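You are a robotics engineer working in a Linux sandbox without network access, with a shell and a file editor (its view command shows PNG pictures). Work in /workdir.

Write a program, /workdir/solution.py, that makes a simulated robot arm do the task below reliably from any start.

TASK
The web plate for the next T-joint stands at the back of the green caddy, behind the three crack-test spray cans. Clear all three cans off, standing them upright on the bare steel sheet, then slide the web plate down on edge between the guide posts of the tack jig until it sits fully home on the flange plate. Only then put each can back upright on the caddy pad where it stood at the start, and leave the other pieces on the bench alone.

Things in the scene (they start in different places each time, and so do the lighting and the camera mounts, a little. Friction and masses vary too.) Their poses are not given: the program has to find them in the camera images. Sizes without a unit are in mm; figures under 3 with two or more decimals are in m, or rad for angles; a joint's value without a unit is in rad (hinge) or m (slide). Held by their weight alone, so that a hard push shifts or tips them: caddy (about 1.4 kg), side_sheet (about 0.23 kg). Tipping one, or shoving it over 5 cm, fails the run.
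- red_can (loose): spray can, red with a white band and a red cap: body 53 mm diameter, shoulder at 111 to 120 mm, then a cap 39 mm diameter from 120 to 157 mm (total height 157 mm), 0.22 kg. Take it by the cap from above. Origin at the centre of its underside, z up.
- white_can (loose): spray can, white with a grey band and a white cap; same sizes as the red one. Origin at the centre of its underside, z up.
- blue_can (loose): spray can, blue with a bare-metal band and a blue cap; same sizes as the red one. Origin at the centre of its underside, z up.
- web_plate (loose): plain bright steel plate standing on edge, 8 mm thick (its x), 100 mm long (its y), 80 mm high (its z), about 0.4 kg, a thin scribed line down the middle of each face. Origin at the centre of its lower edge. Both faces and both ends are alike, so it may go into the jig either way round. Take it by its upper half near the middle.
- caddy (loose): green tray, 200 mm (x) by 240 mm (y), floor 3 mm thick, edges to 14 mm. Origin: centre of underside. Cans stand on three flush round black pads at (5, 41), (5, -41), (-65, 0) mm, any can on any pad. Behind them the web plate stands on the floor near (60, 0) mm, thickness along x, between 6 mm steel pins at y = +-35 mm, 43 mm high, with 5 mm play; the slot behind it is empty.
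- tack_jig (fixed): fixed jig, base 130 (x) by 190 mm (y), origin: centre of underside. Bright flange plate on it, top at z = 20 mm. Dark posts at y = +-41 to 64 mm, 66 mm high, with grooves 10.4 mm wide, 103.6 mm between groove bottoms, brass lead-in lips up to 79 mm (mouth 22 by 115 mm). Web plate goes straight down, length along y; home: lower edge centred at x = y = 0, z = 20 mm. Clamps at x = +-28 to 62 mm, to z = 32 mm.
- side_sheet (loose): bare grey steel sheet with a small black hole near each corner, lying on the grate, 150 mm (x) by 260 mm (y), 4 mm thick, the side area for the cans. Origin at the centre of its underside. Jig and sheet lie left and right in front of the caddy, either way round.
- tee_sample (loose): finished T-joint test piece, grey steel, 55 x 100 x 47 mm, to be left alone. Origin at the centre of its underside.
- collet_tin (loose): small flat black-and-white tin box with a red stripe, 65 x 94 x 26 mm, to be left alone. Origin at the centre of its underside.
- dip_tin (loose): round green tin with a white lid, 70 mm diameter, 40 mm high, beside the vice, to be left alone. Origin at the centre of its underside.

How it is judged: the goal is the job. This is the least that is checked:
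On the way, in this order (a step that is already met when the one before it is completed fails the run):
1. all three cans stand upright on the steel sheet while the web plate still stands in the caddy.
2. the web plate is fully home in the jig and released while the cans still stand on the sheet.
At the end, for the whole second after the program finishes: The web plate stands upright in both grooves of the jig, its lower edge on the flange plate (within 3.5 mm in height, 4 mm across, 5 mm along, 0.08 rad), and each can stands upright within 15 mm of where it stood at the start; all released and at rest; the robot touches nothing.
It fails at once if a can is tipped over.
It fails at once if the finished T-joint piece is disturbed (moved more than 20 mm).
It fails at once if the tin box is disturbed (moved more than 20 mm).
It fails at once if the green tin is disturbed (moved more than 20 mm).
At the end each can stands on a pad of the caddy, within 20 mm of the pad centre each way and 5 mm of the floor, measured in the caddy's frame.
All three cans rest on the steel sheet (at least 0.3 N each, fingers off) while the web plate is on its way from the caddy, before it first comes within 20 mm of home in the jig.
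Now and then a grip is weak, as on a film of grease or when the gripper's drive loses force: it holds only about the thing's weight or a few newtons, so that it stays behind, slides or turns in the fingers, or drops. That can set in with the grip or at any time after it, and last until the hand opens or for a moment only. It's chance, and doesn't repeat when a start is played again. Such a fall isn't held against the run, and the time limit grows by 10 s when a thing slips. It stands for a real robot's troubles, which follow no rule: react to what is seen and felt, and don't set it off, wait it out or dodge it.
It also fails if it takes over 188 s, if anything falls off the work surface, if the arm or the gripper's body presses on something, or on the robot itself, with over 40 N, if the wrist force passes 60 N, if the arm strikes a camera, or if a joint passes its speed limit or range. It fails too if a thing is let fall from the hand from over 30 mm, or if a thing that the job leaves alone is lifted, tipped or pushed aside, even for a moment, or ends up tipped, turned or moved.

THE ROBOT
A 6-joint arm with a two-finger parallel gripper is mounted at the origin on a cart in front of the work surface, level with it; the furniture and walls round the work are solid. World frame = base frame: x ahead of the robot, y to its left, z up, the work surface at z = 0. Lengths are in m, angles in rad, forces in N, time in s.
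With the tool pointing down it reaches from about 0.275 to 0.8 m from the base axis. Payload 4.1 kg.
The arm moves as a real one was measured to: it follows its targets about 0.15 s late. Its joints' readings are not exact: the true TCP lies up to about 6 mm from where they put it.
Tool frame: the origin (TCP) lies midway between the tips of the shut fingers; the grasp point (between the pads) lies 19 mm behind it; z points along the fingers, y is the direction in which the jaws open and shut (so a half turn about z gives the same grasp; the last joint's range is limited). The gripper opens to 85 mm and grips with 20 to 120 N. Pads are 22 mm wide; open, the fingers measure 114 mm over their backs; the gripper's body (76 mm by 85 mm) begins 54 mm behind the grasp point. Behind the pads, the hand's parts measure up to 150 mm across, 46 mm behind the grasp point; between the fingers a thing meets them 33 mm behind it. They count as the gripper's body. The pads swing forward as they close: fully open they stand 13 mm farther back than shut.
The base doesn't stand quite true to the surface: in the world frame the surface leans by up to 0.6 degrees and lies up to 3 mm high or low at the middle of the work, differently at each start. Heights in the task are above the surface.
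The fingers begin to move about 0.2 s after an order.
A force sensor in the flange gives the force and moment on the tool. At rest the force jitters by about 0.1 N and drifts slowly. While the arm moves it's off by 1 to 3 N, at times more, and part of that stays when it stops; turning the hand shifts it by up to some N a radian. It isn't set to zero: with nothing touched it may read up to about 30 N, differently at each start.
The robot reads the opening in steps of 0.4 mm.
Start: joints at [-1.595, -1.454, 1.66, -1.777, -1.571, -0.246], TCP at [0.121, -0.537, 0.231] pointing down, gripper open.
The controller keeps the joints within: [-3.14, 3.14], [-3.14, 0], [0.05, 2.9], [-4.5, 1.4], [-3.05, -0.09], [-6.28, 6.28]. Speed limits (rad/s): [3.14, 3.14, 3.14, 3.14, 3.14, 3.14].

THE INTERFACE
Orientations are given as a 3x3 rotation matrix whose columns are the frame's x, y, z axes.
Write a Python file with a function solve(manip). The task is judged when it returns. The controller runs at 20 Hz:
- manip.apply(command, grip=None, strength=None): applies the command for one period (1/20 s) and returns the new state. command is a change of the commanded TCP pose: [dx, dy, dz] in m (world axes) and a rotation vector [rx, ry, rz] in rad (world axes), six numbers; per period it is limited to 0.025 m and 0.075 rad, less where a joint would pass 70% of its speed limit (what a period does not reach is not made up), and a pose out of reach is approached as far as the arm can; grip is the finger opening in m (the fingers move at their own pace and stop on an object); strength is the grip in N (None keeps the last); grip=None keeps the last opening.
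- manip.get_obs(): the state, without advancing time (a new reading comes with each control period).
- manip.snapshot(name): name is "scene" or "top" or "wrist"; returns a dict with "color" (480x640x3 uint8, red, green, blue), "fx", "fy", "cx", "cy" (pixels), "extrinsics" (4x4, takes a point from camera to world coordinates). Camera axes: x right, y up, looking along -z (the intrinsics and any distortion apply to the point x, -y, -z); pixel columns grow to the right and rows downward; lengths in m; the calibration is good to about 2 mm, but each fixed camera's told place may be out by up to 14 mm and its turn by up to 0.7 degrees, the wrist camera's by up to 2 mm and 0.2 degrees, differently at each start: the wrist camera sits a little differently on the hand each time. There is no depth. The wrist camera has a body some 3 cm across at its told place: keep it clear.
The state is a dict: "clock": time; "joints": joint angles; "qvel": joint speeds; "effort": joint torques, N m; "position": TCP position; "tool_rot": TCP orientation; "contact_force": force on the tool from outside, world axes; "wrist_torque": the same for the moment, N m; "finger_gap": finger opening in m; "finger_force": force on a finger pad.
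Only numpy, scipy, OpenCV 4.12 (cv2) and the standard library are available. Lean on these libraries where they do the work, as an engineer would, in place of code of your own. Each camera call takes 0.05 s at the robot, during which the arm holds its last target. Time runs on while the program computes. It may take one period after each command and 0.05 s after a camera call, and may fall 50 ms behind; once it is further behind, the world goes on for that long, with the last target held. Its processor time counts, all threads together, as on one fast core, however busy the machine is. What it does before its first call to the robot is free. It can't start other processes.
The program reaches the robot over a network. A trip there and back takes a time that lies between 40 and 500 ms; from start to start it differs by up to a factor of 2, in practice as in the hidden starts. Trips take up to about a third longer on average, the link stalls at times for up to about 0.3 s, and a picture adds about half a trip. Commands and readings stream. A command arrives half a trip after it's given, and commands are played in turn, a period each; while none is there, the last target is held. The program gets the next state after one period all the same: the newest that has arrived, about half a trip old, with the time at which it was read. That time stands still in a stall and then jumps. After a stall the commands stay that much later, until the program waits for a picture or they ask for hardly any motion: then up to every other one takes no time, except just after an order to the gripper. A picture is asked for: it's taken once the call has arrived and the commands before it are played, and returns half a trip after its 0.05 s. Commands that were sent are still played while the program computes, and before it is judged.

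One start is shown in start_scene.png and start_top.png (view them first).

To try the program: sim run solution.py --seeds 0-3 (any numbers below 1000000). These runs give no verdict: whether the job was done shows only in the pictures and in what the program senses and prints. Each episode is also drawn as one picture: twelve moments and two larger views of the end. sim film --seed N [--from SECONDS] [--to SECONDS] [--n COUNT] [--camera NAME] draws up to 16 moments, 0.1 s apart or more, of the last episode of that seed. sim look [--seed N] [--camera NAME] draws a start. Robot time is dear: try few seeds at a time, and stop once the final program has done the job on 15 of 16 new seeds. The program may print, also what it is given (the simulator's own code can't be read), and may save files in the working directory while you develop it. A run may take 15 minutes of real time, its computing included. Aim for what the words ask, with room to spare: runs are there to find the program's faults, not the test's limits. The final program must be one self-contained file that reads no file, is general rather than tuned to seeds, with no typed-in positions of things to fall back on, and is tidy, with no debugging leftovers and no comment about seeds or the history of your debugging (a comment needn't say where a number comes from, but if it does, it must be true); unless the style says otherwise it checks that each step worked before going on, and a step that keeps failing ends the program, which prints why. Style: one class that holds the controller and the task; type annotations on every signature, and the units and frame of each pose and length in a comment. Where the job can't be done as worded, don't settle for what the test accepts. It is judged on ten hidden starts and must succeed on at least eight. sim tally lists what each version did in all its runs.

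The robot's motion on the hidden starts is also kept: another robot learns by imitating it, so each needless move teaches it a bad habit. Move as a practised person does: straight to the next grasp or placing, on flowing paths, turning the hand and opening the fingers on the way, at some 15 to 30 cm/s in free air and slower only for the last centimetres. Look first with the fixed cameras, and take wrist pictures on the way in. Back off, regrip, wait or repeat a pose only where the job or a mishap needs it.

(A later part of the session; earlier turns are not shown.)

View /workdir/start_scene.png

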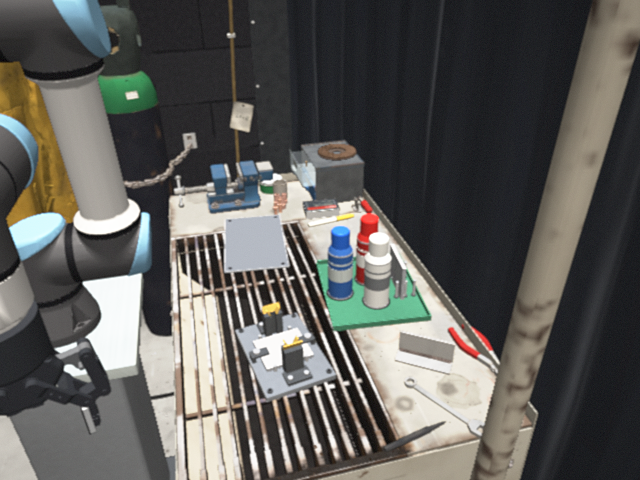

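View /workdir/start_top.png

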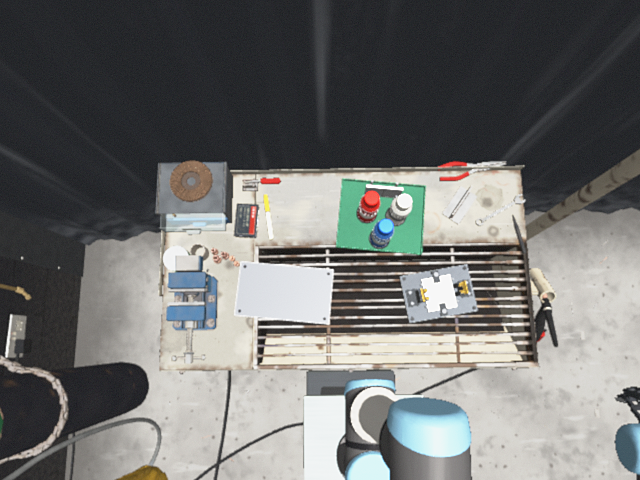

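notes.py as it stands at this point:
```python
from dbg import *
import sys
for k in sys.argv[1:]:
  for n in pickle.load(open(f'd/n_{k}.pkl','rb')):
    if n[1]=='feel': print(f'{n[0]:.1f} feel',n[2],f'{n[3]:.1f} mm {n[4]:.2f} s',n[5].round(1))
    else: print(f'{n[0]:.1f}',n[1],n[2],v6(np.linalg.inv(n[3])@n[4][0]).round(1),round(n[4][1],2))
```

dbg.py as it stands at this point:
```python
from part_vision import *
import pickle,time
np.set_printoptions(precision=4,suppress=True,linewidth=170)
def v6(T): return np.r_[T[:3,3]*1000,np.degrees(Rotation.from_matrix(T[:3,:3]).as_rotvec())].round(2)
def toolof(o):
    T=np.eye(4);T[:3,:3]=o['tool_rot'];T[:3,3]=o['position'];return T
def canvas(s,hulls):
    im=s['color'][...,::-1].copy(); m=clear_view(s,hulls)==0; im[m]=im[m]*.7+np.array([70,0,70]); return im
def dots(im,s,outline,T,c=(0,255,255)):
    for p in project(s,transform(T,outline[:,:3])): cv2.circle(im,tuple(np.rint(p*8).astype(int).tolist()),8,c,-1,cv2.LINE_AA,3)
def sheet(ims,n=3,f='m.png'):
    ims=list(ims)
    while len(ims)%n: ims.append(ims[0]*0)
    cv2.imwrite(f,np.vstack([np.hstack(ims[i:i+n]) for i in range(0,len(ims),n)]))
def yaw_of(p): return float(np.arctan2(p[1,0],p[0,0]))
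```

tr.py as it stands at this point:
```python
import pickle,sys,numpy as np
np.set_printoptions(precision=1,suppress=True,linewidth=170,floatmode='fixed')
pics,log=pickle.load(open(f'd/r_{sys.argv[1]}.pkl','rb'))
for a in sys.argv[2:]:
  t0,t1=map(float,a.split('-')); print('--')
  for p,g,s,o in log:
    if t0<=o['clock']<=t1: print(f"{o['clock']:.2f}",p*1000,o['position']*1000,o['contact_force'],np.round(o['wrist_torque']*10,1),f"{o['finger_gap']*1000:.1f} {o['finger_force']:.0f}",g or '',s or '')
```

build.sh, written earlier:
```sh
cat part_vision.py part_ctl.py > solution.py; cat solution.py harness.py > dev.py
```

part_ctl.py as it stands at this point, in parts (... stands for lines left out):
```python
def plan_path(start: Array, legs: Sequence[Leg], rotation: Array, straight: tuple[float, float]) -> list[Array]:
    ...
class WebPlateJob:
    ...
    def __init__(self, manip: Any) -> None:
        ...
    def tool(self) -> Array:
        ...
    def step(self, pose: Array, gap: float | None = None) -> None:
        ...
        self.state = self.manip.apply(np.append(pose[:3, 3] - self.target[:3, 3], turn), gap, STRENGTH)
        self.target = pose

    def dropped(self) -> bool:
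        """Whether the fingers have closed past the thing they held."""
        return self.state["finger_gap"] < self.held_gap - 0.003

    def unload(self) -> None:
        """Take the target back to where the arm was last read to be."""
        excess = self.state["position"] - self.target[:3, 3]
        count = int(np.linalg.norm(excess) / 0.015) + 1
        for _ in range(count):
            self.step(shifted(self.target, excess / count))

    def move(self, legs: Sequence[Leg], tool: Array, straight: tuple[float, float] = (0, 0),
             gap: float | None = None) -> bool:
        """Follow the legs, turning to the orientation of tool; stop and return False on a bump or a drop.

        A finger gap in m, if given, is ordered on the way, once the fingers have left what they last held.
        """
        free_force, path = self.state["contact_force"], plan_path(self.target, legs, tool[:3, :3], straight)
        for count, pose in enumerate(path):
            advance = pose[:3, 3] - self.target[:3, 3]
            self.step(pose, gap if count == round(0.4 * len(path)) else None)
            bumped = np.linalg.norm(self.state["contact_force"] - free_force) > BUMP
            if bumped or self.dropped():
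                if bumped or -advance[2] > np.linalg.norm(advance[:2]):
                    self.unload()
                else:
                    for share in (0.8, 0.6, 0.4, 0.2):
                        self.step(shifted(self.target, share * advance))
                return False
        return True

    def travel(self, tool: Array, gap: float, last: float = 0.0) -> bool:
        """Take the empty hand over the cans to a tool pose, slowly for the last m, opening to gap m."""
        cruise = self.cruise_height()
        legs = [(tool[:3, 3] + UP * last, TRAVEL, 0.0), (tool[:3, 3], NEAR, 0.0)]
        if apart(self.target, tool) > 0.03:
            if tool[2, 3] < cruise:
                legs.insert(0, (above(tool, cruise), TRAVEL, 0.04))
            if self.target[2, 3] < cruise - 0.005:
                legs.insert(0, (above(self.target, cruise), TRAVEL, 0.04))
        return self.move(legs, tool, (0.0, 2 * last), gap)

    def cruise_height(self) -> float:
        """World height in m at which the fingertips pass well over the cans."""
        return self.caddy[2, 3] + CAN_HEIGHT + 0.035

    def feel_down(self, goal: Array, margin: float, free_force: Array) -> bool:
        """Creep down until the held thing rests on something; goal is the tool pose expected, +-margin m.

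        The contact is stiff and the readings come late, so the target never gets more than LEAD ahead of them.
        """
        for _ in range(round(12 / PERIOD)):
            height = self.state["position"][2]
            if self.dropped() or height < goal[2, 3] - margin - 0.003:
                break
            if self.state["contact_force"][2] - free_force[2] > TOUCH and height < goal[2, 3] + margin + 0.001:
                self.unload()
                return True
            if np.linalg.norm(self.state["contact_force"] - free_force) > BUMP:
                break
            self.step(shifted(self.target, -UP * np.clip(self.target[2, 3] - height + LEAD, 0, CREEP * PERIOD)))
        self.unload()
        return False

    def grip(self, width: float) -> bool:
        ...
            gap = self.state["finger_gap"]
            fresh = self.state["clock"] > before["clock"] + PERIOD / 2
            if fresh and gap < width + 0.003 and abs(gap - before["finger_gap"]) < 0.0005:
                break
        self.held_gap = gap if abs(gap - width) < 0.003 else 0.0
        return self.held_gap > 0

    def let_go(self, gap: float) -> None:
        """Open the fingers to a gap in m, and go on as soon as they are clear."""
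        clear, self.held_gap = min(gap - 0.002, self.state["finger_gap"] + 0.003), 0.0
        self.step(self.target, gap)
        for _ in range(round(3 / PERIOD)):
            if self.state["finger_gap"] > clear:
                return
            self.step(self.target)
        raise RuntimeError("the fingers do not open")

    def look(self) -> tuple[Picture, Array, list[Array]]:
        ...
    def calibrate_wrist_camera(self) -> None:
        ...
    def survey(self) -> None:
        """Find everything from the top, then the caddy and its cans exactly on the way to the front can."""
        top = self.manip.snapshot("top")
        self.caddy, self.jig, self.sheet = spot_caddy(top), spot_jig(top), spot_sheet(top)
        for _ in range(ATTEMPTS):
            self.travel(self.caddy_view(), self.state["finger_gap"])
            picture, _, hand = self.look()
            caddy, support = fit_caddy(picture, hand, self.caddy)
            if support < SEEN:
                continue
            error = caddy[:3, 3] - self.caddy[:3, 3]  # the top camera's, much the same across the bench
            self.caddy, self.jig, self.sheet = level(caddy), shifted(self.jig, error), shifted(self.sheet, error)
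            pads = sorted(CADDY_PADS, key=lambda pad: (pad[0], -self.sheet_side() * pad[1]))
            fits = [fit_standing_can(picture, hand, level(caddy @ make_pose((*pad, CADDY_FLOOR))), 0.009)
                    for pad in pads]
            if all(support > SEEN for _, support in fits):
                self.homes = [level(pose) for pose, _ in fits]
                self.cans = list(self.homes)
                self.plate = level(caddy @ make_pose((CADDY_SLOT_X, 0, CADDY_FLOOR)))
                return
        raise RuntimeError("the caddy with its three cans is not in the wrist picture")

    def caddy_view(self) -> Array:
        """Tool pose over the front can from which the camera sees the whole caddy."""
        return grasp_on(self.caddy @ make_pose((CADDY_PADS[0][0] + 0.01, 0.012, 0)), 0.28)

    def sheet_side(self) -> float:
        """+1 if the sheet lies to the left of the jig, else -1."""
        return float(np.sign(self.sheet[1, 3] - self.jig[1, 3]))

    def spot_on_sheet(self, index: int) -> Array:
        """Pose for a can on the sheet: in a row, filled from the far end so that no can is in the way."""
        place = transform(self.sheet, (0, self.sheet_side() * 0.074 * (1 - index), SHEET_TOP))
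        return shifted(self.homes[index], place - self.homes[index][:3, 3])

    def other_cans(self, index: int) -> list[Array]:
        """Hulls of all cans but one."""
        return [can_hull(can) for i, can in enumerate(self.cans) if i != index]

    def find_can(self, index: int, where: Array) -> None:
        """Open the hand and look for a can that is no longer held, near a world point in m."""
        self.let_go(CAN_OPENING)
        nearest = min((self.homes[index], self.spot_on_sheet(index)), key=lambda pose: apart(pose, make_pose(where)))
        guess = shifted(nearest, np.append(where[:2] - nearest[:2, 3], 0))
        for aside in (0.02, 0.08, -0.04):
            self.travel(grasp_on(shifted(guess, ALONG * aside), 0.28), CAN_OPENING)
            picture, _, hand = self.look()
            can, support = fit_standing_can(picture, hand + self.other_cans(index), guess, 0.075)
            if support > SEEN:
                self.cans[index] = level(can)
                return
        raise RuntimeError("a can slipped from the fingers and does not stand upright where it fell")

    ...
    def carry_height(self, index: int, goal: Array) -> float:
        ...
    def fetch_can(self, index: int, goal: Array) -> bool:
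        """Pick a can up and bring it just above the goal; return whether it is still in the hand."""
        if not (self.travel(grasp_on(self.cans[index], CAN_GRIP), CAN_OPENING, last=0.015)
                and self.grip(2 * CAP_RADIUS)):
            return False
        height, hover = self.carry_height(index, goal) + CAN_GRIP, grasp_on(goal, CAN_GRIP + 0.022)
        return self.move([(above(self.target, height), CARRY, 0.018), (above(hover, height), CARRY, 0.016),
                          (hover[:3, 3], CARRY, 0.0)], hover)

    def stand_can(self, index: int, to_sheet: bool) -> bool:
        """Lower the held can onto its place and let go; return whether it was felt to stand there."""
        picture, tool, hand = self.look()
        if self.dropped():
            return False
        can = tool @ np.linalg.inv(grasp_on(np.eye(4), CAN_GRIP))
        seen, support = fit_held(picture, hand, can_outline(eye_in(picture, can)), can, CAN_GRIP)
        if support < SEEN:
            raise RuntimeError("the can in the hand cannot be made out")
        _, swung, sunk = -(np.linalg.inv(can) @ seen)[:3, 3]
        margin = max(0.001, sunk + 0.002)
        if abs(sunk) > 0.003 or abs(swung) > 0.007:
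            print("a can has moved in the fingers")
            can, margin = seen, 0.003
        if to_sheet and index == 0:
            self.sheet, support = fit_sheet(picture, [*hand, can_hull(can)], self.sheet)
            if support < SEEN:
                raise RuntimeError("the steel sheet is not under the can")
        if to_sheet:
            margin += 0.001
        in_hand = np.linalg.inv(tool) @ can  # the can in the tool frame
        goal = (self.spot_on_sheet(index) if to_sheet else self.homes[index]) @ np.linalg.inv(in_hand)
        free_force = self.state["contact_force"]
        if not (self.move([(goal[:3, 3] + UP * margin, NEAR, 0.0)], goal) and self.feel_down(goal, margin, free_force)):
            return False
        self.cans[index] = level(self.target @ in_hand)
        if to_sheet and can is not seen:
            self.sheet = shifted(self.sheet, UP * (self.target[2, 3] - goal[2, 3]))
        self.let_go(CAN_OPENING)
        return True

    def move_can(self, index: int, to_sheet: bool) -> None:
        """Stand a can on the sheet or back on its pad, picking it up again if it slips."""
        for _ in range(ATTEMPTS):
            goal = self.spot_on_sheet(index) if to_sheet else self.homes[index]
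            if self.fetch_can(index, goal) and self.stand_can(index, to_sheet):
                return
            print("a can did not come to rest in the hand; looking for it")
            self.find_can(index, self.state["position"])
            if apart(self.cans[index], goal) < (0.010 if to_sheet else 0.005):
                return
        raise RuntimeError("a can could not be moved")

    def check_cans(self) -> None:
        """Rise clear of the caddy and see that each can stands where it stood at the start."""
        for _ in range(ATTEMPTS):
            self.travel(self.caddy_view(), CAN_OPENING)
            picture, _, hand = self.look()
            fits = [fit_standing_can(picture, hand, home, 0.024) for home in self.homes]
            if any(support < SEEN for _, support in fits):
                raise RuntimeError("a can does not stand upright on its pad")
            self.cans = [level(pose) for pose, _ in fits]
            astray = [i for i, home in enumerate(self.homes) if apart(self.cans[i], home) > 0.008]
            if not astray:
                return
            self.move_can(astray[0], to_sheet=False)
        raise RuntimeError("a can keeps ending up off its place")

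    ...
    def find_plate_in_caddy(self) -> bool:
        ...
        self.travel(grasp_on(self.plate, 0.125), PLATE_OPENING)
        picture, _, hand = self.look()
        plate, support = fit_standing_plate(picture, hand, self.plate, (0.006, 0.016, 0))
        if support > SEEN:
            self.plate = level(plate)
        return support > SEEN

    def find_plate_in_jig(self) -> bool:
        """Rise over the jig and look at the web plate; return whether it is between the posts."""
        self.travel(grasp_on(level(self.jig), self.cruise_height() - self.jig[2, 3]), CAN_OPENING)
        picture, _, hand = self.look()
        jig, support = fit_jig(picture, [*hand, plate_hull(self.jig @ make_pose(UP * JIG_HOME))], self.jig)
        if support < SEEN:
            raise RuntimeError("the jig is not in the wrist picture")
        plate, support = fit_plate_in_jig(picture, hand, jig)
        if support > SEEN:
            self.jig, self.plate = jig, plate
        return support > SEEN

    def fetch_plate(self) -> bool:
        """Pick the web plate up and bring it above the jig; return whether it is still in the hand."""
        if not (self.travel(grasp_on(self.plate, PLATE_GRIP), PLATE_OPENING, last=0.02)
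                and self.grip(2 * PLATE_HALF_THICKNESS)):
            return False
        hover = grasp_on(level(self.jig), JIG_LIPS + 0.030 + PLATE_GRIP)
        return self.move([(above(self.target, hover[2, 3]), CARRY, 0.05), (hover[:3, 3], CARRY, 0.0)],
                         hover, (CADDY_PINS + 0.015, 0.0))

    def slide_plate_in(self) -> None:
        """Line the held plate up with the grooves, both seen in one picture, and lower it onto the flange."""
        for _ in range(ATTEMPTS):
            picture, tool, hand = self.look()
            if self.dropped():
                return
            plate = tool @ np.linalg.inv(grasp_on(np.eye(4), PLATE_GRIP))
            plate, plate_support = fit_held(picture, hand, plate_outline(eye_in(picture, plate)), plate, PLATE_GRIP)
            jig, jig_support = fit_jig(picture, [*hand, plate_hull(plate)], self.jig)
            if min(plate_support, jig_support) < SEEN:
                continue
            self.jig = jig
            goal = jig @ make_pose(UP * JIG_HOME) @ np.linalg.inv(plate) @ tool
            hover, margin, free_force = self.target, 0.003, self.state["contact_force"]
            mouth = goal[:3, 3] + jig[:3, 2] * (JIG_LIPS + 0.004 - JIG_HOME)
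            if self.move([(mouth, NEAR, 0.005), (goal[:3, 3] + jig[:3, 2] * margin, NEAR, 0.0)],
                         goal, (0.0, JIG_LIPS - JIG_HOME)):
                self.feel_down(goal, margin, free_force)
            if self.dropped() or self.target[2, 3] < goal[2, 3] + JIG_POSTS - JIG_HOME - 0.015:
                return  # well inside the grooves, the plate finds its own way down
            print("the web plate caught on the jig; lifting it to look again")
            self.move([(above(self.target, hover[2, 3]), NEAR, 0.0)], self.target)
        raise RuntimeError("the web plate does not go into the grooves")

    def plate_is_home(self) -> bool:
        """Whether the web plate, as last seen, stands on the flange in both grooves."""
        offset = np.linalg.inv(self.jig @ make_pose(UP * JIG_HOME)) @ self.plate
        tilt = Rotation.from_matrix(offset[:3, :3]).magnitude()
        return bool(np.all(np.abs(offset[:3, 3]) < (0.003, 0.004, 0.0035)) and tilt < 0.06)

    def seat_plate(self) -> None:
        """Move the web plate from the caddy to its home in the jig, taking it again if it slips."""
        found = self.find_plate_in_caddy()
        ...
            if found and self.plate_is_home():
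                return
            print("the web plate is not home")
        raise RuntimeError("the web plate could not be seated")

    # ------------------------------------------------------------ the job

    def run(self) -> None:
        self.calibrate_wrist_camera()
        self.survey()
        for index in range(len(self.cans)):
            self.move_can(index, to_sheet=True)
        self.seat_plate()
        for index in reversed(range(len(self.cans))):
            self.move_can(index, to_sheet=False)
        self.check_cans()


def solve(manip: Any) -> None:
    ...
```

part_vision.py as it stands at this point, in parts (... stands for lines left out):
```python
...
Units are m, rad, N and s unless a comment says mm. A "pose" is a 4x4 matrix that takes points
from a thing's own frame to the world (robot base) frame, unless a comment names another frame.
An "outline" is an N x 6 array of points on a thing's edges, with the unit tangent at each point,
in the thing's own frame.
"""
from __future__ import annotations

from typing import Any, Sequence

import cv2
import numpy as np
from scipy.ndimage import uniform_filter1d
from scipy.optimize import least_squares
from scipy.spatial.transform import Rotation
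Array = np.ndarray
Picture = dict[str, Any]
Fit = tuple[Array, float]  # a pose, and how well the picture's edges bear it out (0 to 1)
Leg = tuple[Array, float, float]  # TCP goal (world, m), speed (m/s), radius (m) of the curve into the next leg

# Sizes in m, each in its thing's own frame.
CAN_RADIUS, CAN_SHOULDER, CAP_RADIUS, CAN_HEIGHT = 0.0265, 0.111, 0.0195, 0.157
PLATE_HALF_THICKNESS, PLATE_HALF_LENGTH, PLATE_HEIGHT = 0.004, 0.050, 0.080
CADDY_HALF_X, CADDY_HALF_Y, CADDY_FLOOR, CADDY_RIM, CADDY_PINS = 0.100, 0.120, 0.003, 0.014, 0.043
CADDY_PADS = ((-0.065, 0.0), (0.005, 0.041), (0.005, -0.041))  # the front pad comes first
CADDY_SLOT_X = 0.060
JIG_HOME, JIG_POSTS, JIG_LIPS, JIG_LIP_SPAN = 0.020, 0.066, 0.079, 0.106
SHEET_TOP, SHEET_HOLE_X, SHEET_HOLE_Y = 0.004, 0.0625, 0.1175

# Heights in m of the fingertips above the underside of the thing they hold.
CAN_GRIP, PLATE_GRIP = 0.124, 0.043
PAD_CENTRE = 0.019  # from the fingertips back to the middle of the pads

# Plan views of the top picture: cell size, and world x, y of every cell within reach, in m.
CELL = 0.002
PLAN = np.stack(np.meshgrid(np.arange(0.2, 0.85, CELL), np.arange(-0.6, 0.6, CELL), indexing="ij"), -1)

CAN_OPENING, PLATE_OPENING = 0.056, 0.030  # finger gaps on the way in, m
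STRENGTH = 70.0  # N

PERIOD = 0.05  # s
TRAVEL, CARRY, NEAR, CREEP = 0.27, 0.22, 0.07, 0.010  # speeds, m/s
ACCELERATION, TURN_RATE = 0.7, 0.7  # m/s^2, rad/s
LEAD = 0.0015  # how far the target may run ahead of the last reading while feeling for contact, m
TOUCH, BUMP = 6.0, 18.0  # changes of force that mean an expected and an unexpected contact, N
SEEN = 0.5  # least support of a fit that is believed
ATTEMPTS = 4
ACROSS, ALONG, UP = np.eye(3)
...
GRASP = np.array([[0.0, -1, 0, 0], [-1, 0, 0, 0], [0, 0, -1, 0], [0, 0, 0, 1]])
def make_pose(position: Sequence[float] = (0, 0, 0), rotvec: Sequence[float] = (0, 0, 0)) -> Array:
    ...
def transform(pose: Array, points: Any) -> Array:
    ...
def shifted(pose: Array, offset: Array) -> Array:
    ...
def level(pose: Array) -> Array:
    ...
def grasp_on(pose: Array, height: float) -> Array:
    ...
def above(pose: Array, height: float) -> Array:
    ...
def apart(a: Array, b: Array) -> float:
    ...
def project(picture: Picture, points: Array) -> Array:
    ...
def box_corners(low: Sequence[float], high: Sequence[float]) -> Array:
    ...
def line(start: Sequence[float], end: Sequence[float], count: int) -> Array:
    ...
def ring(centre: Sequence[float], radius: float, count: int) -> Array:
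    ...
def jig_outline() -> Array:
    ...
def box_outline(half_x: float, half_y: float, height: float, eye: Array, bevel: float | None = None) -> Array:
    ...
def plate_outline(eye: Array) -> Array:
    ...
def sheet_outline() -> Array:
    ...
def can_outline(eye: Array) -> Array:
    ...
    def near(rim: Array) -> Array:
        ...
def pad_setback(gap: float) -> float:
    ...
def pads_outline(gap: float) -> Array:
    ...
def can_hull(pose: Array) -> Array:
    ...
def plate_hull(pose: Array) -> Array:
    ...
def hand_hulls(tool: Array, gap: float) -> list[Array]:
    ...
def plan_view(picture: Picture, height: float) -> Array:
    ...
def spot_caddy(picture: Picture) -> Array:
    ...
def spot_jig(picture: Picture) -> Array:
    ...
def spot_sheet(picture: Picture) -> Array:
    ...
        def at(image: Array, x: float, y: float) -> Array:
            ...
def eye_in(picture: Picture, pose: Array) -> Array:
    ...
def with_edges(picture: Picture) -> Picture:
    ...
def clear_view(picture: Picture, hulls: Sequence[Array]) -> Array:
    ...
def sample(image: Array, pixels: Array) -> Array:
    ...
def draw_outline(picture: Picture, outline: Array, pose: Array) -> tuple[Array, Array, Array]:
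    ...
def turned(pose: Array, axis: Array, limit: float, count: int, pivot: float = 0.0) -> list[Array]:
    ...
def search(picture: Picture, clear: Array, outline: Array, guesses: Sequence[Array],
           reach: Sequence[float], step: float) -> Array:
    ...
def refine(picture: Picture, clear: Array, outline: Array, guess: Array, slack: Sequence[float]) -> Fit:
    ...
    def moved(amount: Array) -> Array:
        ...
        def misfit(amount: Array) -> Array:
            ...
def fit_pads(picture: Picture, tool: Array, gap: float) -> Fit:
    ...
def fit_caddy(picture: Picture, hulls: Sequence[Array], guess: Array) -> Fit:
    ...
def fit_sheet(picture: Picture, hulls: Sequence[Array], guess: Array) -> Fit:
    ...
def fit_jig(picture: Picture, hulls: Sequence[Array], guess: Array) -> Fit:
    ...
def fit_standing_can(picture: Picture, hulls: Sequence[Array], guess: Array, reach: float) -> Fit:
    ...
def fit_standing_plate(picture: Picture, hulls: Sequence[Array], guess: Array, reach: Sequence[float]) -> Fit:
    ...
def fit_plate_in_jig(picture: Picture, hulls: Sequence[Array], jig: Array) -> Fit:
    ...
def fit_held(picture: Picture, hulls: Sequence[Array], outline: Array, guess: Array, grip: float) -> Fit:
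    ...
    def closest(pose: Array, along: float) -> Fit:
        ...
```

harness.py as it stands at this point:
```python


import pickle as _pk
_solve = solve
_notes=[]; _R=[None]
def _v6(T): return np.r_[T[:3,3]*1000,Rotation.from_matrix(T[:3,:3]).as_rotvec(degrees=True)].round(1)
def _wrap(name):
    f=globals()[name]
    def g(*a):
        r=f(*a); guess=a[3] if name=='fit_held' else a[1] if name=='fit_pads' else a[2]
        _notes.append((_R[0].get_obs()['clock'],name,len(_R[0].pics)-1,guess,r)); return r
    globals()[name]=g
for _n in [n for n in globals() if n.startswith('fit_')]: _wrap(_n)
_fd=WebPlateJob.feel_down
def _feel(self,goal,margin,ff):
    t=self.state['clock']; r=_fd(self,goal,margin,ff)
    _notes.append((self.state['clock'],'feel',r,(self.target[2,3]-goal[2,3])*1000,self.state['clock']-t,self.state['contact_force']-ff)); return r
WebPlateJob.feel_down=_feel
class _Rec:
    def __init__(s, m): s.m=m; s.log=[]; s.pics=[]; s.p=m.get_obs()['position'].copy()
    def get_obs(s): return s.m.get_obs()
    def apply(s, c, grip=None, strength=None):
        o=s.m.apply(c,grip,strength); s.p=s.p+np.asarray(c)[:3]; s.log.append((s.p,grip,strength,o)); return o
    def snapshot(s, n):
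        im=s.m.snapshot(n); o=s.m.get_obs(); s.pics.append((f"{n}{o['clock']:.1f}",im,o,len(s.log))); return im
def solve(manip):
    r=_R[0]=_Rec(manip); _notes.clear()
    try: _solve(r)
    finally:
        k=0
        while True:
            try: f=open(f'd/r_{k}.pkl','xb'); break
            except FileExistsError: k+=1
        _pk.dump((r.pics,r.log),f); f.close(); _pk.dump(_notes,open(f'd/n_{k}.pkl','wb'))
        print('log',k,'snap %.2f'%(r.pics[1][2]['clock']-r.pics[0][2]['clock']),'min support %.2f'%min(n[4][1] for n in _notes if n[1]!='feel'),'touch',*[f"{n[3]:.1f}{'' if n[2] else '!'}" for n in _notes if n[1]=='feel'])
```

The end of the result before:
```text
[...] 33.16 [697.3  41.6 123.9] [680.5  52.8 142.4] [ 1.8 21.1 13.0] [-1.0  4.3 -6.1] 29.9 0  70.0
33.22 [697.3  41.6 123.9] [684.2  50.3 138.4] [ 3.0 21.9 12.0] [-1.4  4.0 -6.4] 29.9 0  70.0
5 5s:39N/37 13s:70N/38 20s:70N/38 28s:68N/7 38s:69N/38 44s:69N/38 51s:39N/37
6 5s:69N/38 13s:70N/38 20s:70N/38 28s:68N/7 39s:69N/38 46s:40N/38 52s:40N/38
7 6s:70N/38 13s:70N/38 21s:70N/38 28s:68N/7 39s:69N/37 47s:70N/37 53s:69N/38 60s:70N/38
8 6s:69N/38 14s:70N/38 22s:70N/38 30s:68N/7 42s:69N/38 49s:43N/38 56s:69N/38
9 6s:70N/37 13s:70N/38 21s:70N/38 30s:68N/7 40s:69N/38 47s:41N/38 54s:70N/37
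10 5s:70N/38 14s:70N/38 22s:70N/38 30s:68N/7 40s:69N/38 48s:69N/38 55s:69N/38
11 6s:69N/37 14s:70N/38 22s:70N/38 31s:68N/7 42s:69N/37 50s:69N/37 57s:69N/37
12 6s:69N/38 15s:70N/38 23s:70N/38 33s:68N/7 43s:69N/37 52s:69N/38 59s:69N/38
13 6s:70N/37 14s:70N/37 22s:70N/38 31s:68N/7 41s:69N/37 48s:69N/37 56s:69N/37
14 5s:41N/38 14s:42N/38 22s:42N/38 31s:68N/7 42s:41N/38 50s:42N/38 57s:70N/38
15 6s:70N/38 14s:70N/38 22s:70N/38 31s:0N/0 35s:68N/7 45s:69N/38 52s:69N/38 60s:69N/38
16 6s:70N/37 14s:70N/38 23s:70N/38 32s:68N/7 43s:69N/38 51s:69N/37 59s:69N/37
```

```bash
cd /workdir; python3 - <<'E'
s=open('part_ctl.py').read()
def cut(a,b,new):
    global s
    i=s.index(a); j=s.index(b,i) if b else len(s); s=s[:i]+new+s[j:]
s=s.replace('''    def unload(self)''','''    def weak(self) -> bool:
        """Whether the pads press much less than they were told to."""
        return self.state["finger_force"] < 0.4 * STRENGTH

    def unload(self)''')
cut("    def move(","    def travel(",'''    def move(self, legs: Sequence[Leg], tool: Array, straight: tuple[float, float] = (0, 0),
             gap: float | None = None, stop: Callable[[], bool] | None = None) -> bool:
        """Follow the legs, turning to the orientation of tool; return False if a bump, a drop or stop ends it early.

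        The tool does not turn within straight (m) of the start and of the end. A finger gap in m, if given,
        is ordered on the way, once the fingers have left what they last held.
        """
        free_force, path = self.state["contact_force"], plan_path(self.target, legs, tool[:3, :3], straight)
        for count, pose in enumerate(path):
            advance = pose[:3, 3] - self.target[:3, 3]
            self.step(pose, gap if count == round(0.4 * len(path)) else None)
            sinking = -advance[2] > np.linalg.norm(advance[:2])
            if np.linalg.norm(self.state["contact_force"] - free_force) > BUMP or (sinking and self.dropped()):
                self.unload()
                return False
            if self.dropped():
                for share in (0.8, 0.6, 0.4, 0.2):
                    self.step(shifted(self.target, share * advance))
                return False
            if stop is not None and stop():
                return False
        return True

''')
s=s.replace('"""Take the empty hand over the cans to a tool pose, slowly for the last m, opening to gap m."""','"""Take the empty hand over the cans to a tool pose; gap is its opening and last its slow stretch, in m."""')
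cut("    def feel_down(","    def let_go(",'''    def feel_down(self, lowest: float, free_force: Array) -> bool:
        """Creep down, at most to a world height of the TCP in m; return whether the held thing met a support.

        The contact is stiff and the readings come late, so the target never gets more than LEAD ahead of them.
        """
        touched, deadline = False, self.state["clock"] + 20
        while self.state["clock"] < deadline:
            height, force = self.state["position"][2], self.state["contact_force"] - free_force
            lag = height - self.target[2, 3]
            touched = force[2] > (TOUCH if lag < 2 * LEAD else BUMP)
            if touched or self.dropped() or height < lowest or np.linalg.norm(force[:2]) > BUMP:
                break
            still_rising = lag < -0.0005
            self.step(shifted(self.target, -UP * (0.0 if still_rising else np.clip(LEAD - lag, 0, CREEP * PERIOD))))
        self.unload()
        return bool(touched)

    def grip(self, width: float) -> bool:
        """Close the fingers; return whether they hold something of the given width in m firmly."""
        self.step(self.target, 0.0)
        for _ in range(round(3 / PERIOD)):
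            before = self.state
            self.step(self.target)
            gap = self.state["finger_gap"]
            fresh = self.state["clock"] > before["clock"] + PERIOD / 2
            if fresh and gap < width + 0.003 and abs(gap - before["finger_gap"]) < 0.0005:
                break
        self.held_gap = gap if abs(gap - width) < 0.003 and not self.weak() else 0.0
        return self.held_gap > 0

    def carry(self, legs: Sequence[Leg], tool: Array, straight: tuple[float, float] = (0, 0)) -> bool:
        """Move with the thing just gripped; if that fails while it is still held, set it down and return False.

        A grip that weakens as the lift begins is given up while the thing is still over its place.
        """
        height, free_force = self.target[2, 3], self.state["contact_force"]
        if self.move(legs, tool, straight, stop=lambda: self.weak() and self.target[2, 3] < height + 0.028):
            return True
        if not self.dropped():
            self.feel_down(height - 0.001, free_force)
        return False

''')
s=s.replace("return self.move([(above(self.target, height), CARRY, 0.018), (above(hover, height), CARRY, 0.016),\n                          (hover","return self.carry([(above(self.target, height), CARRY, 0.018), (above(hover, height), CARRY, 0.016),\n                           (hover")
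s=s.replace("CAN_GRIP + 0.022","CAN_GRIP + CAN_HOVER")
s=s.replace("return self.move([(above(self.target, hover[2, 3]), CARRY, 0.05), (hover[:3, 3], CARRY, 0.0)],\n                         hover","return self.carry([(above(self.target, hover[2, 3]), CARRY, 0.05), (hover[:3, 3], CARRY, 0.0)],\n                          hover")
cut("    def stand_can(","    def move_can(",'''    def stand_can(self, index: int, to_sheet: bool) -> bool:
        """Lower the held can onto its place and let go; return whether it was felt to stand there."""
        picture, tool, hand = self.look()
        if self.dropped():
            return False
        can = tool @ np.linalg.inv(grasp_on(np.eye(4), CAN_GRIP))
        seen, support = fit_held(picture, hand, can_outline(eye_in(picture, can)), can, CAN_GRIP)
        _, swung, sunk = -(np.linalg.inv(can) @ seen)[:3, 3]
        sure = support > SEEN and not self.weak()
        moved = support > SEEN and not (-0.005 < sunk < 0.003 and abs(swung) < 0.007)
        margin = max(0.001, sunk + 0.002)  # height above the expected contact from which to creep, m
        if moved:
            print("a can has moved in the fingers")
            can, margin = seen, 0.003
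        if to_sheet:
            margin += 0.001
        if to_sheet and index == 0:  # from here the far end of the sheet is in view
            sheet, support = fit_sheet(picture, [*hand, can_hull(can)], self.sheet)
            self.sheet, sure = (sheet, sure) if support > SEEN else (self.sheet, False)

        in_hand = np.linalg.inv(tool) @ can  # the can in the tool frame
        goal = self.place_for(index, to_sheet) @ np.linalg.inv(in_hand)
        free_force = self.state["contact_force"]
        if self.move([(above(goal, goal[2, 3] + margin if sure else self.target[2, 3]), NEAR, 0.0)], goal):
            if not self.feel_down(goal[2, 3] - 0.008, free_force):
                return False
            self.cans[index] = level(self.target @ in_hand)
            if to_sheet and not moved and not self.weak() and abs(self.target[2, 3] - goal[2, 3]) < 0.008:
                self.sheet = shifted(self.sheet, UP * (self.target[2, 3] - goal[2, 3]))
            felt_as_seen = abs(self.target[2, 3] - goal[2, 3]) < 0.004
            self.let_go(CAN_OPENING)
            return felt_as_seen
        return False

''')
s=s.replace("            goal = self.spot_on_sheet(index) if to_sheet else self.homes[index]\n            if self.fetch_can(index, goal) and","            if self.fetch_can(index, self.place_for(index, to_sheet)) and")
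s=s.replace("apart(self.cans[index], goal) < (0.010","apart(self.cans[index], self.place_for(index, to_sheet)) < (0.010")
s=s.replace('"a can did not come to rest in the hand; looking for it"','"a can was not set down as planned; looking for it"')
cut("    def spot_on_sheet(","    def other_cans",'''    def place_for(self, index: int, on_sheet: bool) -> Array:
        """A can's pose on its pad, or in a row on the sheet that is filled from the far end."""
        if not on_sheet:
            return self.homes[index]
        place = transform(self.sheet, (0, self.sheet_side() * 0.074 * (1 - index), SHEET_TOP))
        return shifted(self.homes[index], place - self.homes[index][:3, 3])

''')
s=s.replace("nearest = min((self.homes[index], self.spot_on_sheet(index)), key=lambda pose: apart(pose, make_pose(where)))","places = self.place_for(index, False), self.place_for(index, True)\n        nearest = min(places, key=lambda pose: apart(pose, make_pose(where)))")
cut("    def slide_plate_in(","    def plate_is_home",'''    def slide_plate_in(self) -> None:
        """Line the held plate up with the grooves, both seen in one picture, and lower it onto the flange."""
        hover = self.target[2, 3]
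        for _ in range(ATTEMPTS):
            picture, tool, hand = self.look()
            if self.dropped():
                return
            plate = tool @ np.linalg.inv(grasp_on(np.eye(4), PLATE_GRIP))
            plate, plate_support = fit_held(picture, hand, plate_outline(eye_in(picture, plate)), plate, PLATE_GRIP)
            jig, jig_support = fit_jig(picture, [*hand, plate_hull(plate)], self.jig)
            if min(plate_support, jig_support) < SEEN:
                continue
            self.jig = jig
            goal = jig @ make_pose(UP * JIG_HOME) @ np.linalg.inv(plate) @ tool
            mouth = min(JIG_LIPS + 0.004 - JIG_HOME, self.target[2, 3] - goal[2, 3])  # lined up by this height, m
            legs = [(goal[:3, 3] + jig[:3, 2] * height, NEAR, 0.005) for height in (mouth, min(mouth, 0.0025))]
            free_force, was_weak = self.state["contact_force"], self.weak()
            # A grip that weakens or recovers may have let the plate slide, which calls for a new picture.
            if self.move(legs, goal, (0.0, mouth), stop=lambda: self.weak() != was_weak):
                self.feel_down(goal[2, 3] - 0.005, free_force)
            if self.dropped() or self.target[2, 3] < goal[2, 3] + 0.006:
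                return
            if self.weak() == was_weak:
                print("the web plate caught on the jig; lifting it to look again")
                self.move([(above(self.target, hover), NEAR, 0.0)], self.target)
        raise RuntimeError("the web plate could not be lined up with the grooves and lowered")

''')
cut('''        picture, _, hand = self.look()
        jig, support = fit_jig(picture, [*hand, plate_hull(self.jig''',"    def fetch_plate",'''        for _ in range(ATTEMPTS):
            picture, _, hand = self.look()
            jig, jig_support = fit_jig(picture, [*hand, plate_hull(self.jig @ make_pose(UP * JIG_HOME))], self.jig)
            plate, plate_support = fit_plate_in_jig(picture, hand, jig)
            if min(jig_support, plate_support) > SEEN:
                self.jig, self.plate = jig, plate
                return True
        return False

''')
cut('''        picture, _, hand = self.look()
        plate, support = fit_standing_plate(picture, hand, self.plate''',"    def find_plate_in_jig",'''        for _ in range(ATTEMPTS):
            picture, _, hand = self.look()
            plate, support = fit_standing_plate(picture, hand, self.plate, (0.006, 0.016, 0))
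            if support > SEEN:
                self.plate = level(plate)
                return True
        return False

''')
cut('''            if any(support < SEEN for _, support in fits):
                raise RuntimeError("a can does not''',"            self.cans = [level",'''            if any(support < SEEN for _, support in fits):
                continue
''')
s=s.replace('"a can keeps ending up off its place"','"not every can is seen standing where it stood at the start"')
s=s.replace('''    def run(self) -> None:
''','''    def run(self) -> None:
        """Do the whole job; a step that keeps failing raises RuntimeError with the reason."""
''')
open('part_ctl.py','w').write(s)
s=open('part_vision.py').read()
s=s.replace("from typing import Any, Sequence","from typing import Any, Callable, Sequence")
s=s.replace("STRENGTH = 70.0  # N","CAN_HOVER = 0.022  # a can's height above its place when it is looked at before setting down, m\nSTRENGTH = 70.0  # N")
s=s.replace("JIG_HOME, JIG_POSTS, JIG_LIPS, JIG_LIP_SPAN = 0.020, 0.066, 0.079, 0.106","JIG_HOME, JIG_LIPS, JIG_LIP_SPAN = 0.020, 0.079, 0.106")
open('part_vision.py','w').write(s)
s=open('harness.py').read()
s=s.replace("def _feel(self,goal,margin,ff):","def _feel(self,low,ff):").replace("_fd(self,goal,margin,ff)","_fd(self,low,ff)").replace("(self.target[2,3]-goal[2,3])*1000","(self.target[2,3]-low)*1000-(8 if self.held_gap>.02 else 5)")
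open('harness.py','w').write(s)
E
sh build.sh
cat > inject.py <<'E'


_Base=_Rec
class _Rec(_Base):
    """Development only: mishaps injected by grip number and periods since the closing order."""
    def __init__(s,m): super().__init__(m); s.n=0; s.t=0; s.since_pic=99; s.pics_in_grip=0; s.done=set()
    def fake(s,o):
        for n,kind,a,b in PLAN_:
            if n==s.n and kind=='weak' and a<=s.t<b and o['finger_force']>0: o={**o,'finger_force':15.0}
            if n==s.n and kind=='weak_in' and s.pics_in_grip and s.since_pic>=a and o['finger_force']>0 or (n==s.n and kind=='weak_in' and s.pics_in_grip>1): o={**o,'finger_force':15.0}
        return o
    def get_obs(s): return s.fake(s.m.get_obs())
    def snapshot(s,n): s.since_pic=0; s.pics_in_grip+=1; return super().snapshot(n)
    def apply(s,c,grip=None,strength=None):
        if grip==0.0: s.n+=1; s.t=0; s.pics_in_grip=0; s.open=False
        elif grip: s.open=True
        s.t+=1; s.since_pic+=1
        for n,kind,a,b in PLAN_:
            k=s.t if kind=='drop' else s.since_pic if kind=='drop_in' and s.pics_in_grip==1 else -1
            if n==s.n and not s.open:
                if k==a: grip=b
                if k==a+4: grip=0.0
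        return s.fake(super().apply(c,grip,strength))
E
cat dev.py inject.py > inj.py; echo "PLAN_=[(1,'weak',16,999),(3,'weak',40,999),(5,'weak',16,999),(6,'weak_in',14,0),(7,'drop',32,0.044)]" >> inj.py; sim run inj.py --seeds 14-14
cat dev.py inject.py > inj.py; echo "PLAN_=[(1,'drop',30,0.044),(5,'drop_in',6,0.012),(6,'drop',36,0.044)]" >> inj.py; sim run inj.py --seeds 15-15
```

```text
seed 14: ran (88.44 s, 2.64 s of it while the program computed)
  peaks (forces smoothed over 0.04 s; joint_speed as a share of its limit): {'wrist_N': 19.95, 'joint_speed': 0.23}
  printed:
    a can was not set down as planned; looking for it
    a can was not set down as planned; looking for it
    the web plate is not home
    a can was not set down as planned; looking for it
    a can was not set down as planned; looking for it
    stopped: a can slipped from the fingers and does not stand upright where it fell
    log 17 snap 0.23 min support 0.22 touch -6.9 -0.9 -5.9 -1.6 10.0! 1.2
seed 14 drawn, picture: /workdir/pics/film_21_14.png
1 run
seed 15: ran (13.44 s, 0.86 s of it while the program computed)
  peaks (forces smoothed over 0.04 s; joint_speed as a share of its limit): {'wrist_N': 4.43, 'joint_speed': 0.21}
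  printed:
    a can was not set down as planned; looking for it
    stopped: a can slipped from the fingers and does not stand upright where it fell
    log 18 snap 0.25 min support 0.25 touch
seed 15 drawn, picture: /workdir/pics/film_22_15.png
1 run
```

```bash
cd /workdir; python3 notes.py 17 | tail -32; python3 -c "
from dbg import *
P=pickle.load(open('d/r_17.pkl','rb'))[0]; Q=pickle.load(open('d/r_18.pkl','rb'))[0]
sheet([P[i][1]['color'][...,::-1] for i in (-4,-3,-2)]+[Q[i][1]['color'][...,::-1] for i in (-3,-2,-1)])"; sim film --seed 15 --from 6.2 --to 8 --n 12
```

View /workdir/m.png

```text
0.2 fit_pads 0 [-0.1  0.5 -0.5  0.  -0.  -0. ] 0.97
4.1 fit_caddy 2 [ -5.1 -18.6  -4.5  -0.3   0.4  -1.4] 0.93
4.1 fit_standing_can 2 [-0.3  0.2  0.1 -0.   0.   0. ] 0.9
4.2 fit_standing_can 2 [-0.2  0.4  0.3  0.   0.  -0. ] 0.88
4.2 fit_standing_can 2 [ 0.4  0.7  0.1  0.  -0.   0. ] 0.82
9.7 feel True -6.9 mm 3.46 s [-4.3  1.1 11.5]
11.6 fit_standing_can 3 [ 0.  -0.2  0.1 -0.   0.  -0. ] 0.88
16.1 fit_held 4 [ 0.   1.6  1.9  0.4  0.  -0. ] 0.76
16.3 fit_sheet 4 [-5.4  9.3  2.8 -0.   0.  -0.7] 0.97
17.8 feel True -0.9 mm 1.00 s [-1.4 -0.4 10.4]
29.4 feel True -5.9 mm 6.00 s [-1.7  1.  11.9]
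31.5 fit_standing_can 5 [ 2.4  1.4 -0.9  0.   0.   0. ] 0.71
37.0 fit_held 6 [-0.   1.2  2.8  0.2  0.   0. ] 0.76
38.7 feel True -1.6 mm 1.21 s [-0.8  0.  11.1]
41.8 fit_standing_plate 7 [ 0.8  2.4  0.5 -0.1  0.7  0.1] 0.88
63.6 feel False 10.0 mm 20.05 s [ 0.3  0.7 -7.1]
65.0 fit_standing_plate 8 [-2.3  0.5  2.2  0.   0.9 -0.3] 0.92
69.4 fit_held 9 [ 0.  -0.3 -0.4 -0.3 -0.  -0. ] 0.71
69.5 fit_jig 9 [ 3.   2.6 -0.5 -0.6  0.2 -1.2] 0.92
70.6 fit_held 10 [ 0.   0.  -1.9  0.2 -0.   0. ] 0.71
70.7 fit_jig 10 [ 0.   0.1  0.2 -0.   0.   0. ] 0.91
72.2 feel True 1.2 mm 0.65 s [-2.6 -1.3 11.9]
73.9 fit_jig 11 [-0.3 -0.4  0.1  0.1  0.2 -0. ] 0.86
73.9 fit_standing_plate 11 [-0.8  0.4 -1.8  0.2 -0.   0.1] 0.77
73.9 fit_plate_in_jig 11 [-0.8  0.4 18.2  0.2 -0.   0.1] 0.77
80.5 fit_standing_can 12 [ 43.1 -48.4  -0.6   0.    0.    0. ] 0.63
84.6 fit_standing_can 13 [11.4 -6.  -0.   0.   0.  -0. ] 0.44
85.7 fit_standing_can 14 [18.3 52.8  0.2  0.  -0.   0. ] 0.32
87.1 fit_standing_can 15 [ 13.6 -37.2   0.2   0.    0.    0. ] 0.22
picture: /workdir/pics/part_1_15.png
```

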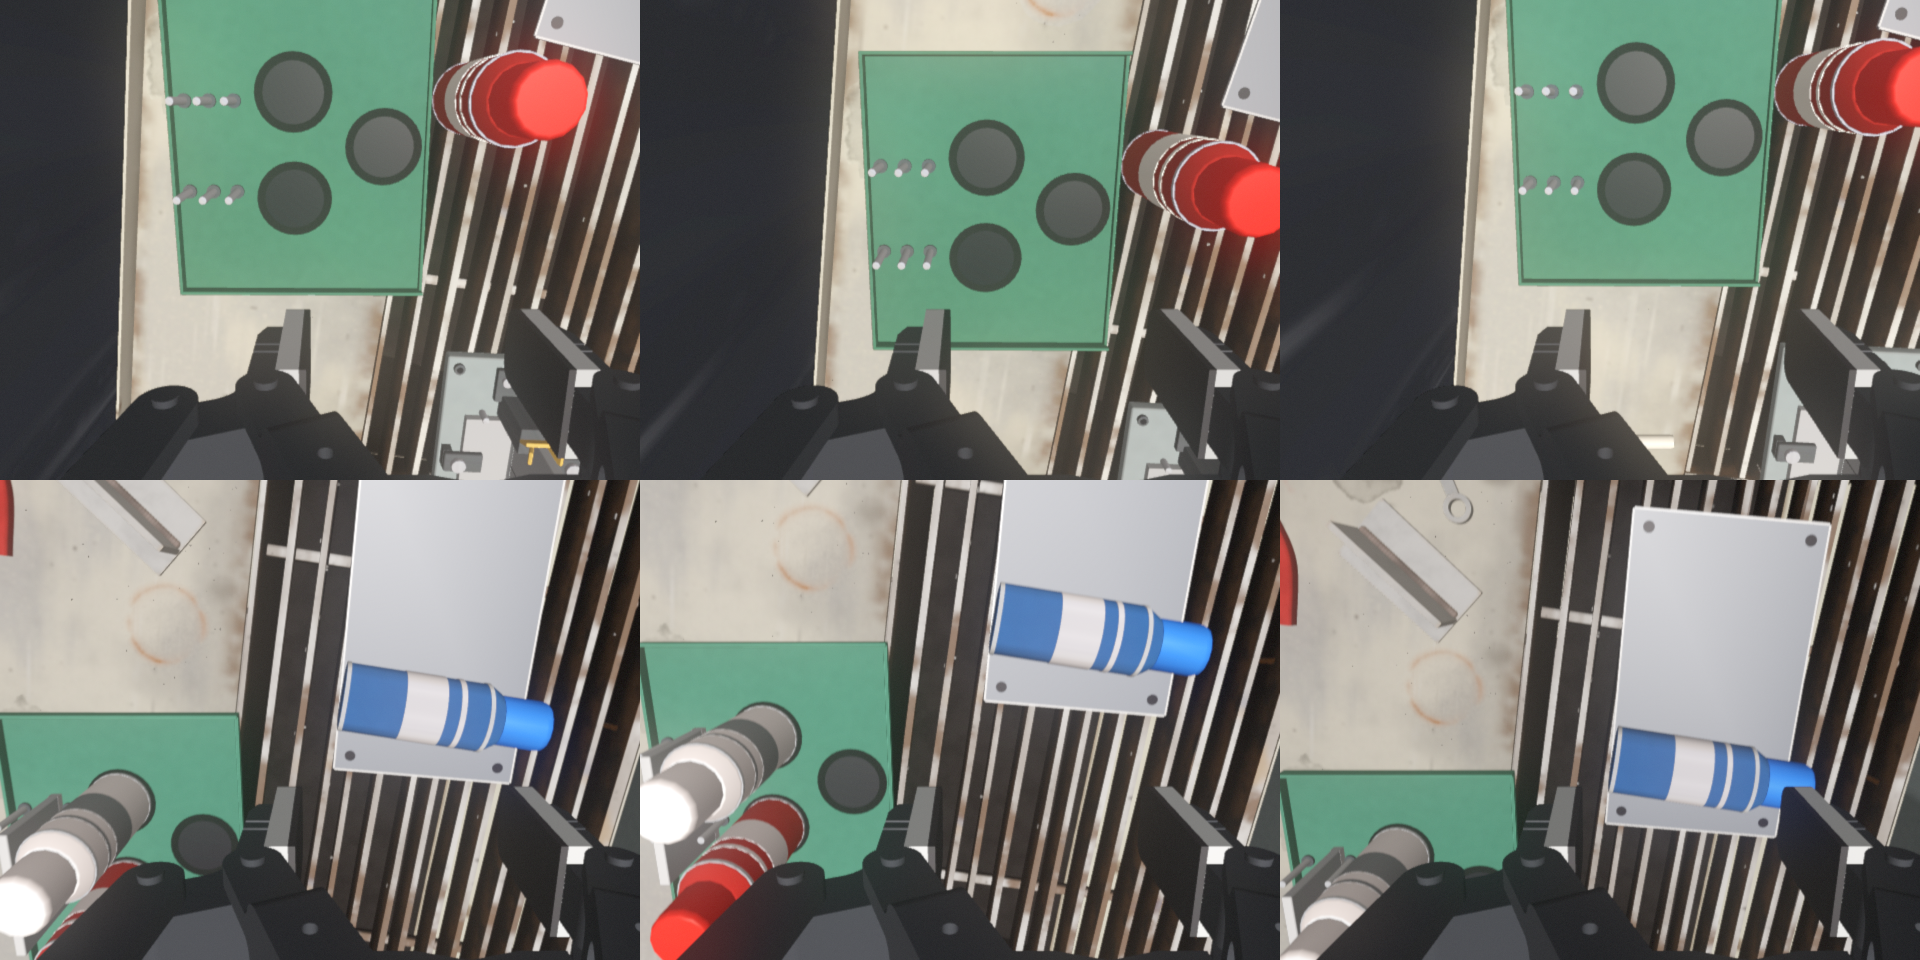

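```bash
cd /workdir; python3 tr.py 17 43.3-44.8 50-50.1 63-63.7| cut -c1-130
```

```text
--
43.31 [700.3 -12.8  41.8] [700.3 -12.8  41.7] [ 6.9  5.2 -1.5] [-0.7  1.9  0.2] 7.0 69  70.0
43.37 [700.3 -12.8  43.0] [700.3 -12.8  41.7] [ 7.3  5.1 -1.7] [-0.7  2.0  0.3] 7.0 69  70.0
43.42 [700.3 -12.8  45.6] [700.3 -12.8  41.7] [ 7.2  5.5 -1.5] [-0.8  2.0  0.2] 7.0 69  70.0
43.46 [700.3 -12.8  50.0] [700.3 -12.8  41.7] [ 7.5  5.3 -2.2] [-0.8  1.4  0.3] 7.0 69  70.0
43.52 [700.3 -12.8  56.1] [700.2 -12.8  41.8] [ 8.0  5.0 -5.6] [-1.1 -0.3  0.3] 7.0 68  70.0
43.57 [700.3 -12.8  56.1] [700.0 -12.8  42.0] [ 7.5  5.3 -8.6] [-1.0  1.6  0.3] 7.0 68  70.0
43.61 [700.3 -12.8  56.1] [699.8 -12.7  42.9] [ 7.8  5.6 -8.9] [-1.0  1.6  0.4] 7.0 68  70.0
43.67 [700.3 -12.8  56.1] [699.7 -12.7  45.8] [ 7.9  5.6 -9.9] [-1.1  1.6  0.4] 7.0 68  70.0
43.72 [700.3 -12.8  56.1] [699.8 -12.7  49.5] [ 7.6  5.9 -8.5] [-1.1  1.6  0.4] 7.0 68  70.0
43.77 [700.3 -12.8  56.1] [700.1 -12.8  52.4] [ 7.4  6.1 -7.3] [-1.0  1.2  0.4] 7.0 68  70.0
43.82 [700.3 -12.8  56.1] [700.1 -12.8  54.0] [ 8.0  6.0 -8.0] [-1.1  1.5  0.4] 7.0 68  70.0
43.86 [700.3 -12.8  56.1] [700.1 -12.8  54.7] [ 8.0  6.0 -8.6] [-1.0  1.6  0.4] 7.0 68  70.0
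43.91 [700.3 -12.8  56.1] [700.0 -12.8  55.2] [ 8.0  5.8 -8.8] [-1.2  1.7  0.4] 7.0 68  70.0
43.97 [700.3 -12.8  56.1] [700.0 -12.8  55.4] [ 7.7  5.8 -9.0] [-1.1  1.6  0.4] 7.0 68  70.0
44.01 [700.3 -12.8  56.1] [700.0 -12.7  55.5] [ 7.7  5.8 -8.6] [-1.1  1.5  0.4] 7.0 68  70.0
44.07 [700.3 -12.8  56.1] [699.9 -12.8  55.5] [ 7.6  5.6 -8.6] [-1.1  1.6  0.5] 7.0 68  70.0
44.12 [700.3 -12.8  56.1] [699.9 -12.7  55.5] [ 7.5  5.9 -8.6] [-1.1  1.5  0.4] 7.0 68  70.0
44.17 [700.3 -12.8  56.1] [699.9 -12.7  55.5] [ 7.6  5.8 -8.6] [-1.1  1.5  0.4] 7.0 68  70.0
44.21 [700.3 -12.8  56.1] [699.9 -12.7  55.5] [ 7.7  5.9 -8.6] [-1.1  1.6  0.5] 7.0 68  70.0
44.27 [700.3 -12.8  56.1] [699.9 -12.7  55.5] [ 7.7  6.1 -8.5] [-1.1  1.6  0.4] 7.0 68  70.0
44.32 [700.3 -12.8  56.1] [699.9 -12.7  55.5] [ 7.5  5.9 -8.7] [-1.1  1.5  0.4] 7.0 68  70.0
44.36 [700.3 -12.8  56.1] [699.9 -12.7  55.5] [ 7.6  6.1 -8.7] [-1.2  1.5  0.4] 7.0 68  70.0
44.41 [700.3 -12.8  56.1] [699.9 -12.7  55.5] [ 7.5  5.6 -8.6] [-1.1  1.6  0.4] 7.0 68  70.0
44.47 [700.3 -12.8  56.1] [699.9 -12.7  55.6] [ 7.6  5.8 -8.7] [-1.1  1.6  0.4] 7.0 68  70.0
44.52 [700.3 -12.8  56.1] [699.9 -12.7  55.5] [ 7.5  5.7 -8.6] [-1.1  1.6  0.4] 7.0 68  70.0
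44.56 [700.3 -12.8  56.1] [699.9 -12.7  55.5] [ 7.7  5.7 -8.7] [-1.1  1.5  0.5] 7.0 68  70.0
44.61 [700.3 -12.8  56.1] [699.9 -12.7  55.5] [ 7.8  5.9 -8.8] [-1.1  1.6  0.4] 7.0 68  70.0
44.66 [700.3 -12.8  56.1] [699.9 -12.7  55.5] [ 7.9  6.0 -8.8] [-1.1  1.6  0.5] 7.0 68  70.0
44.72 [700.3 -12.8  56.1] [699.9 -12.7  55.5] [ 7.7  5.9 -8.5] [-1.1  1.5  0.5] 7.0 68  70.0
44.77 [700.3 -12.8  56.1] [699.9 -12.7  55.5] [ 7.6  5.7 -8.7] [-1.1  1.6  0.4] 7.0 68  70.0
--
50.02 [700.3 -12.8  56.1] [699.9 -12.7  55.5] [ 7.8  6.0 -8.7] [-1.2  1.5  0.4] 7.0 68  70.0
50.06 [700.3 -12.8  56.1] [699.9 -12.7  55.6] [ 8.0  6.0 -8.5] [-1.1  1.6  0.4] 7.0 68  70.0
--
63.01 [700.3 -12.8  56.1] [699.9 -12.7  55.5] [ 7.9  5.9 -8.4] [-1.1  1.5  0.4] 7.0 68  70.0
63.07 [700.3 -12.8  56.1] [699.9 -12.7  55.5] [ 7.8  5.7 -8.4] [-1.0  1.5  0.4] 7.0 68  70.0
63.12 [700.3 -12.8  56.1] [699.9 -12.7  55.5] [ 7.7  6.0 -8.6] [-1.1  1.5  0.4] 7.0 68  70.0
63.16 [700.3 -12.8  56.1] [699.9 -12.7  55.5] [ 7.9  5.8 -8.5] [-1.1  1.5  0.4] 7.0 68  70.0
63.22 [700.3 -12.8  56.1] [699.9 -12.7  55.5] [ 7.7  6.1 -8.5] [-1.1  1.6  0.4] 7.0 68  70.0
63.27 [700.3 -12.8  56.1] [699.9 -12.7  55.6] [ 7.7  5.8 -8.5] [-1.1  1.5  0.5] 7.0 68  70.0
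63.32 [700.3 -12.8  56.1] [699.9 -12.7  55.6] [ 7.7  5.9 -8.4] [-1.0  1.6  0.5] 7.0 68  70.0
63.36 [700.3 -12.8  56.1] [699.9 -12.7  55.5] [ 7.9  5.8 -8.6] [-1.1  1.5  0.4] 7.0 68  70.0
63.41 [700.3 -12.8  56.1] [699.9 -12.7  55.5] [ 7.5  5.8 -8.4] [-1.1  1.6  0.4] 7.0 68  70.0
63.47 [700.3 -12.8  56.1] [699.9 -12.7  55.5] [ 7.9  6.1 -8.6] [-1.1  1.5  0.4] 7.0 68  70.0
63.52 [700.3 -12.8  56.1] [699.9 -12.7  55.5] [ 7.7  5.6 -8.3] [-1.1  1.5  0.4] 7.0 68  70.0
63.57 [699.9 -12.7  55.5] [699.9 -12.7  55.5] [ 7.6  5.9 -8.4] [-1.1  1.5  0.5] 7.0 68  70.0
63.62 [699.9 -12.7  55.5] [699.9 -12.7  55.5] [ 7.5  6.0 -8.5] [-1.1  1.5  0.4] 7.0 68 0.03 70.0
63.66 [699.9 -12.7  55.5] [699.9 -12.7  55.5] [ 7.5  6.1 -8.3] [-1.1  1.5  0.4] 7.0 68  70.0
```

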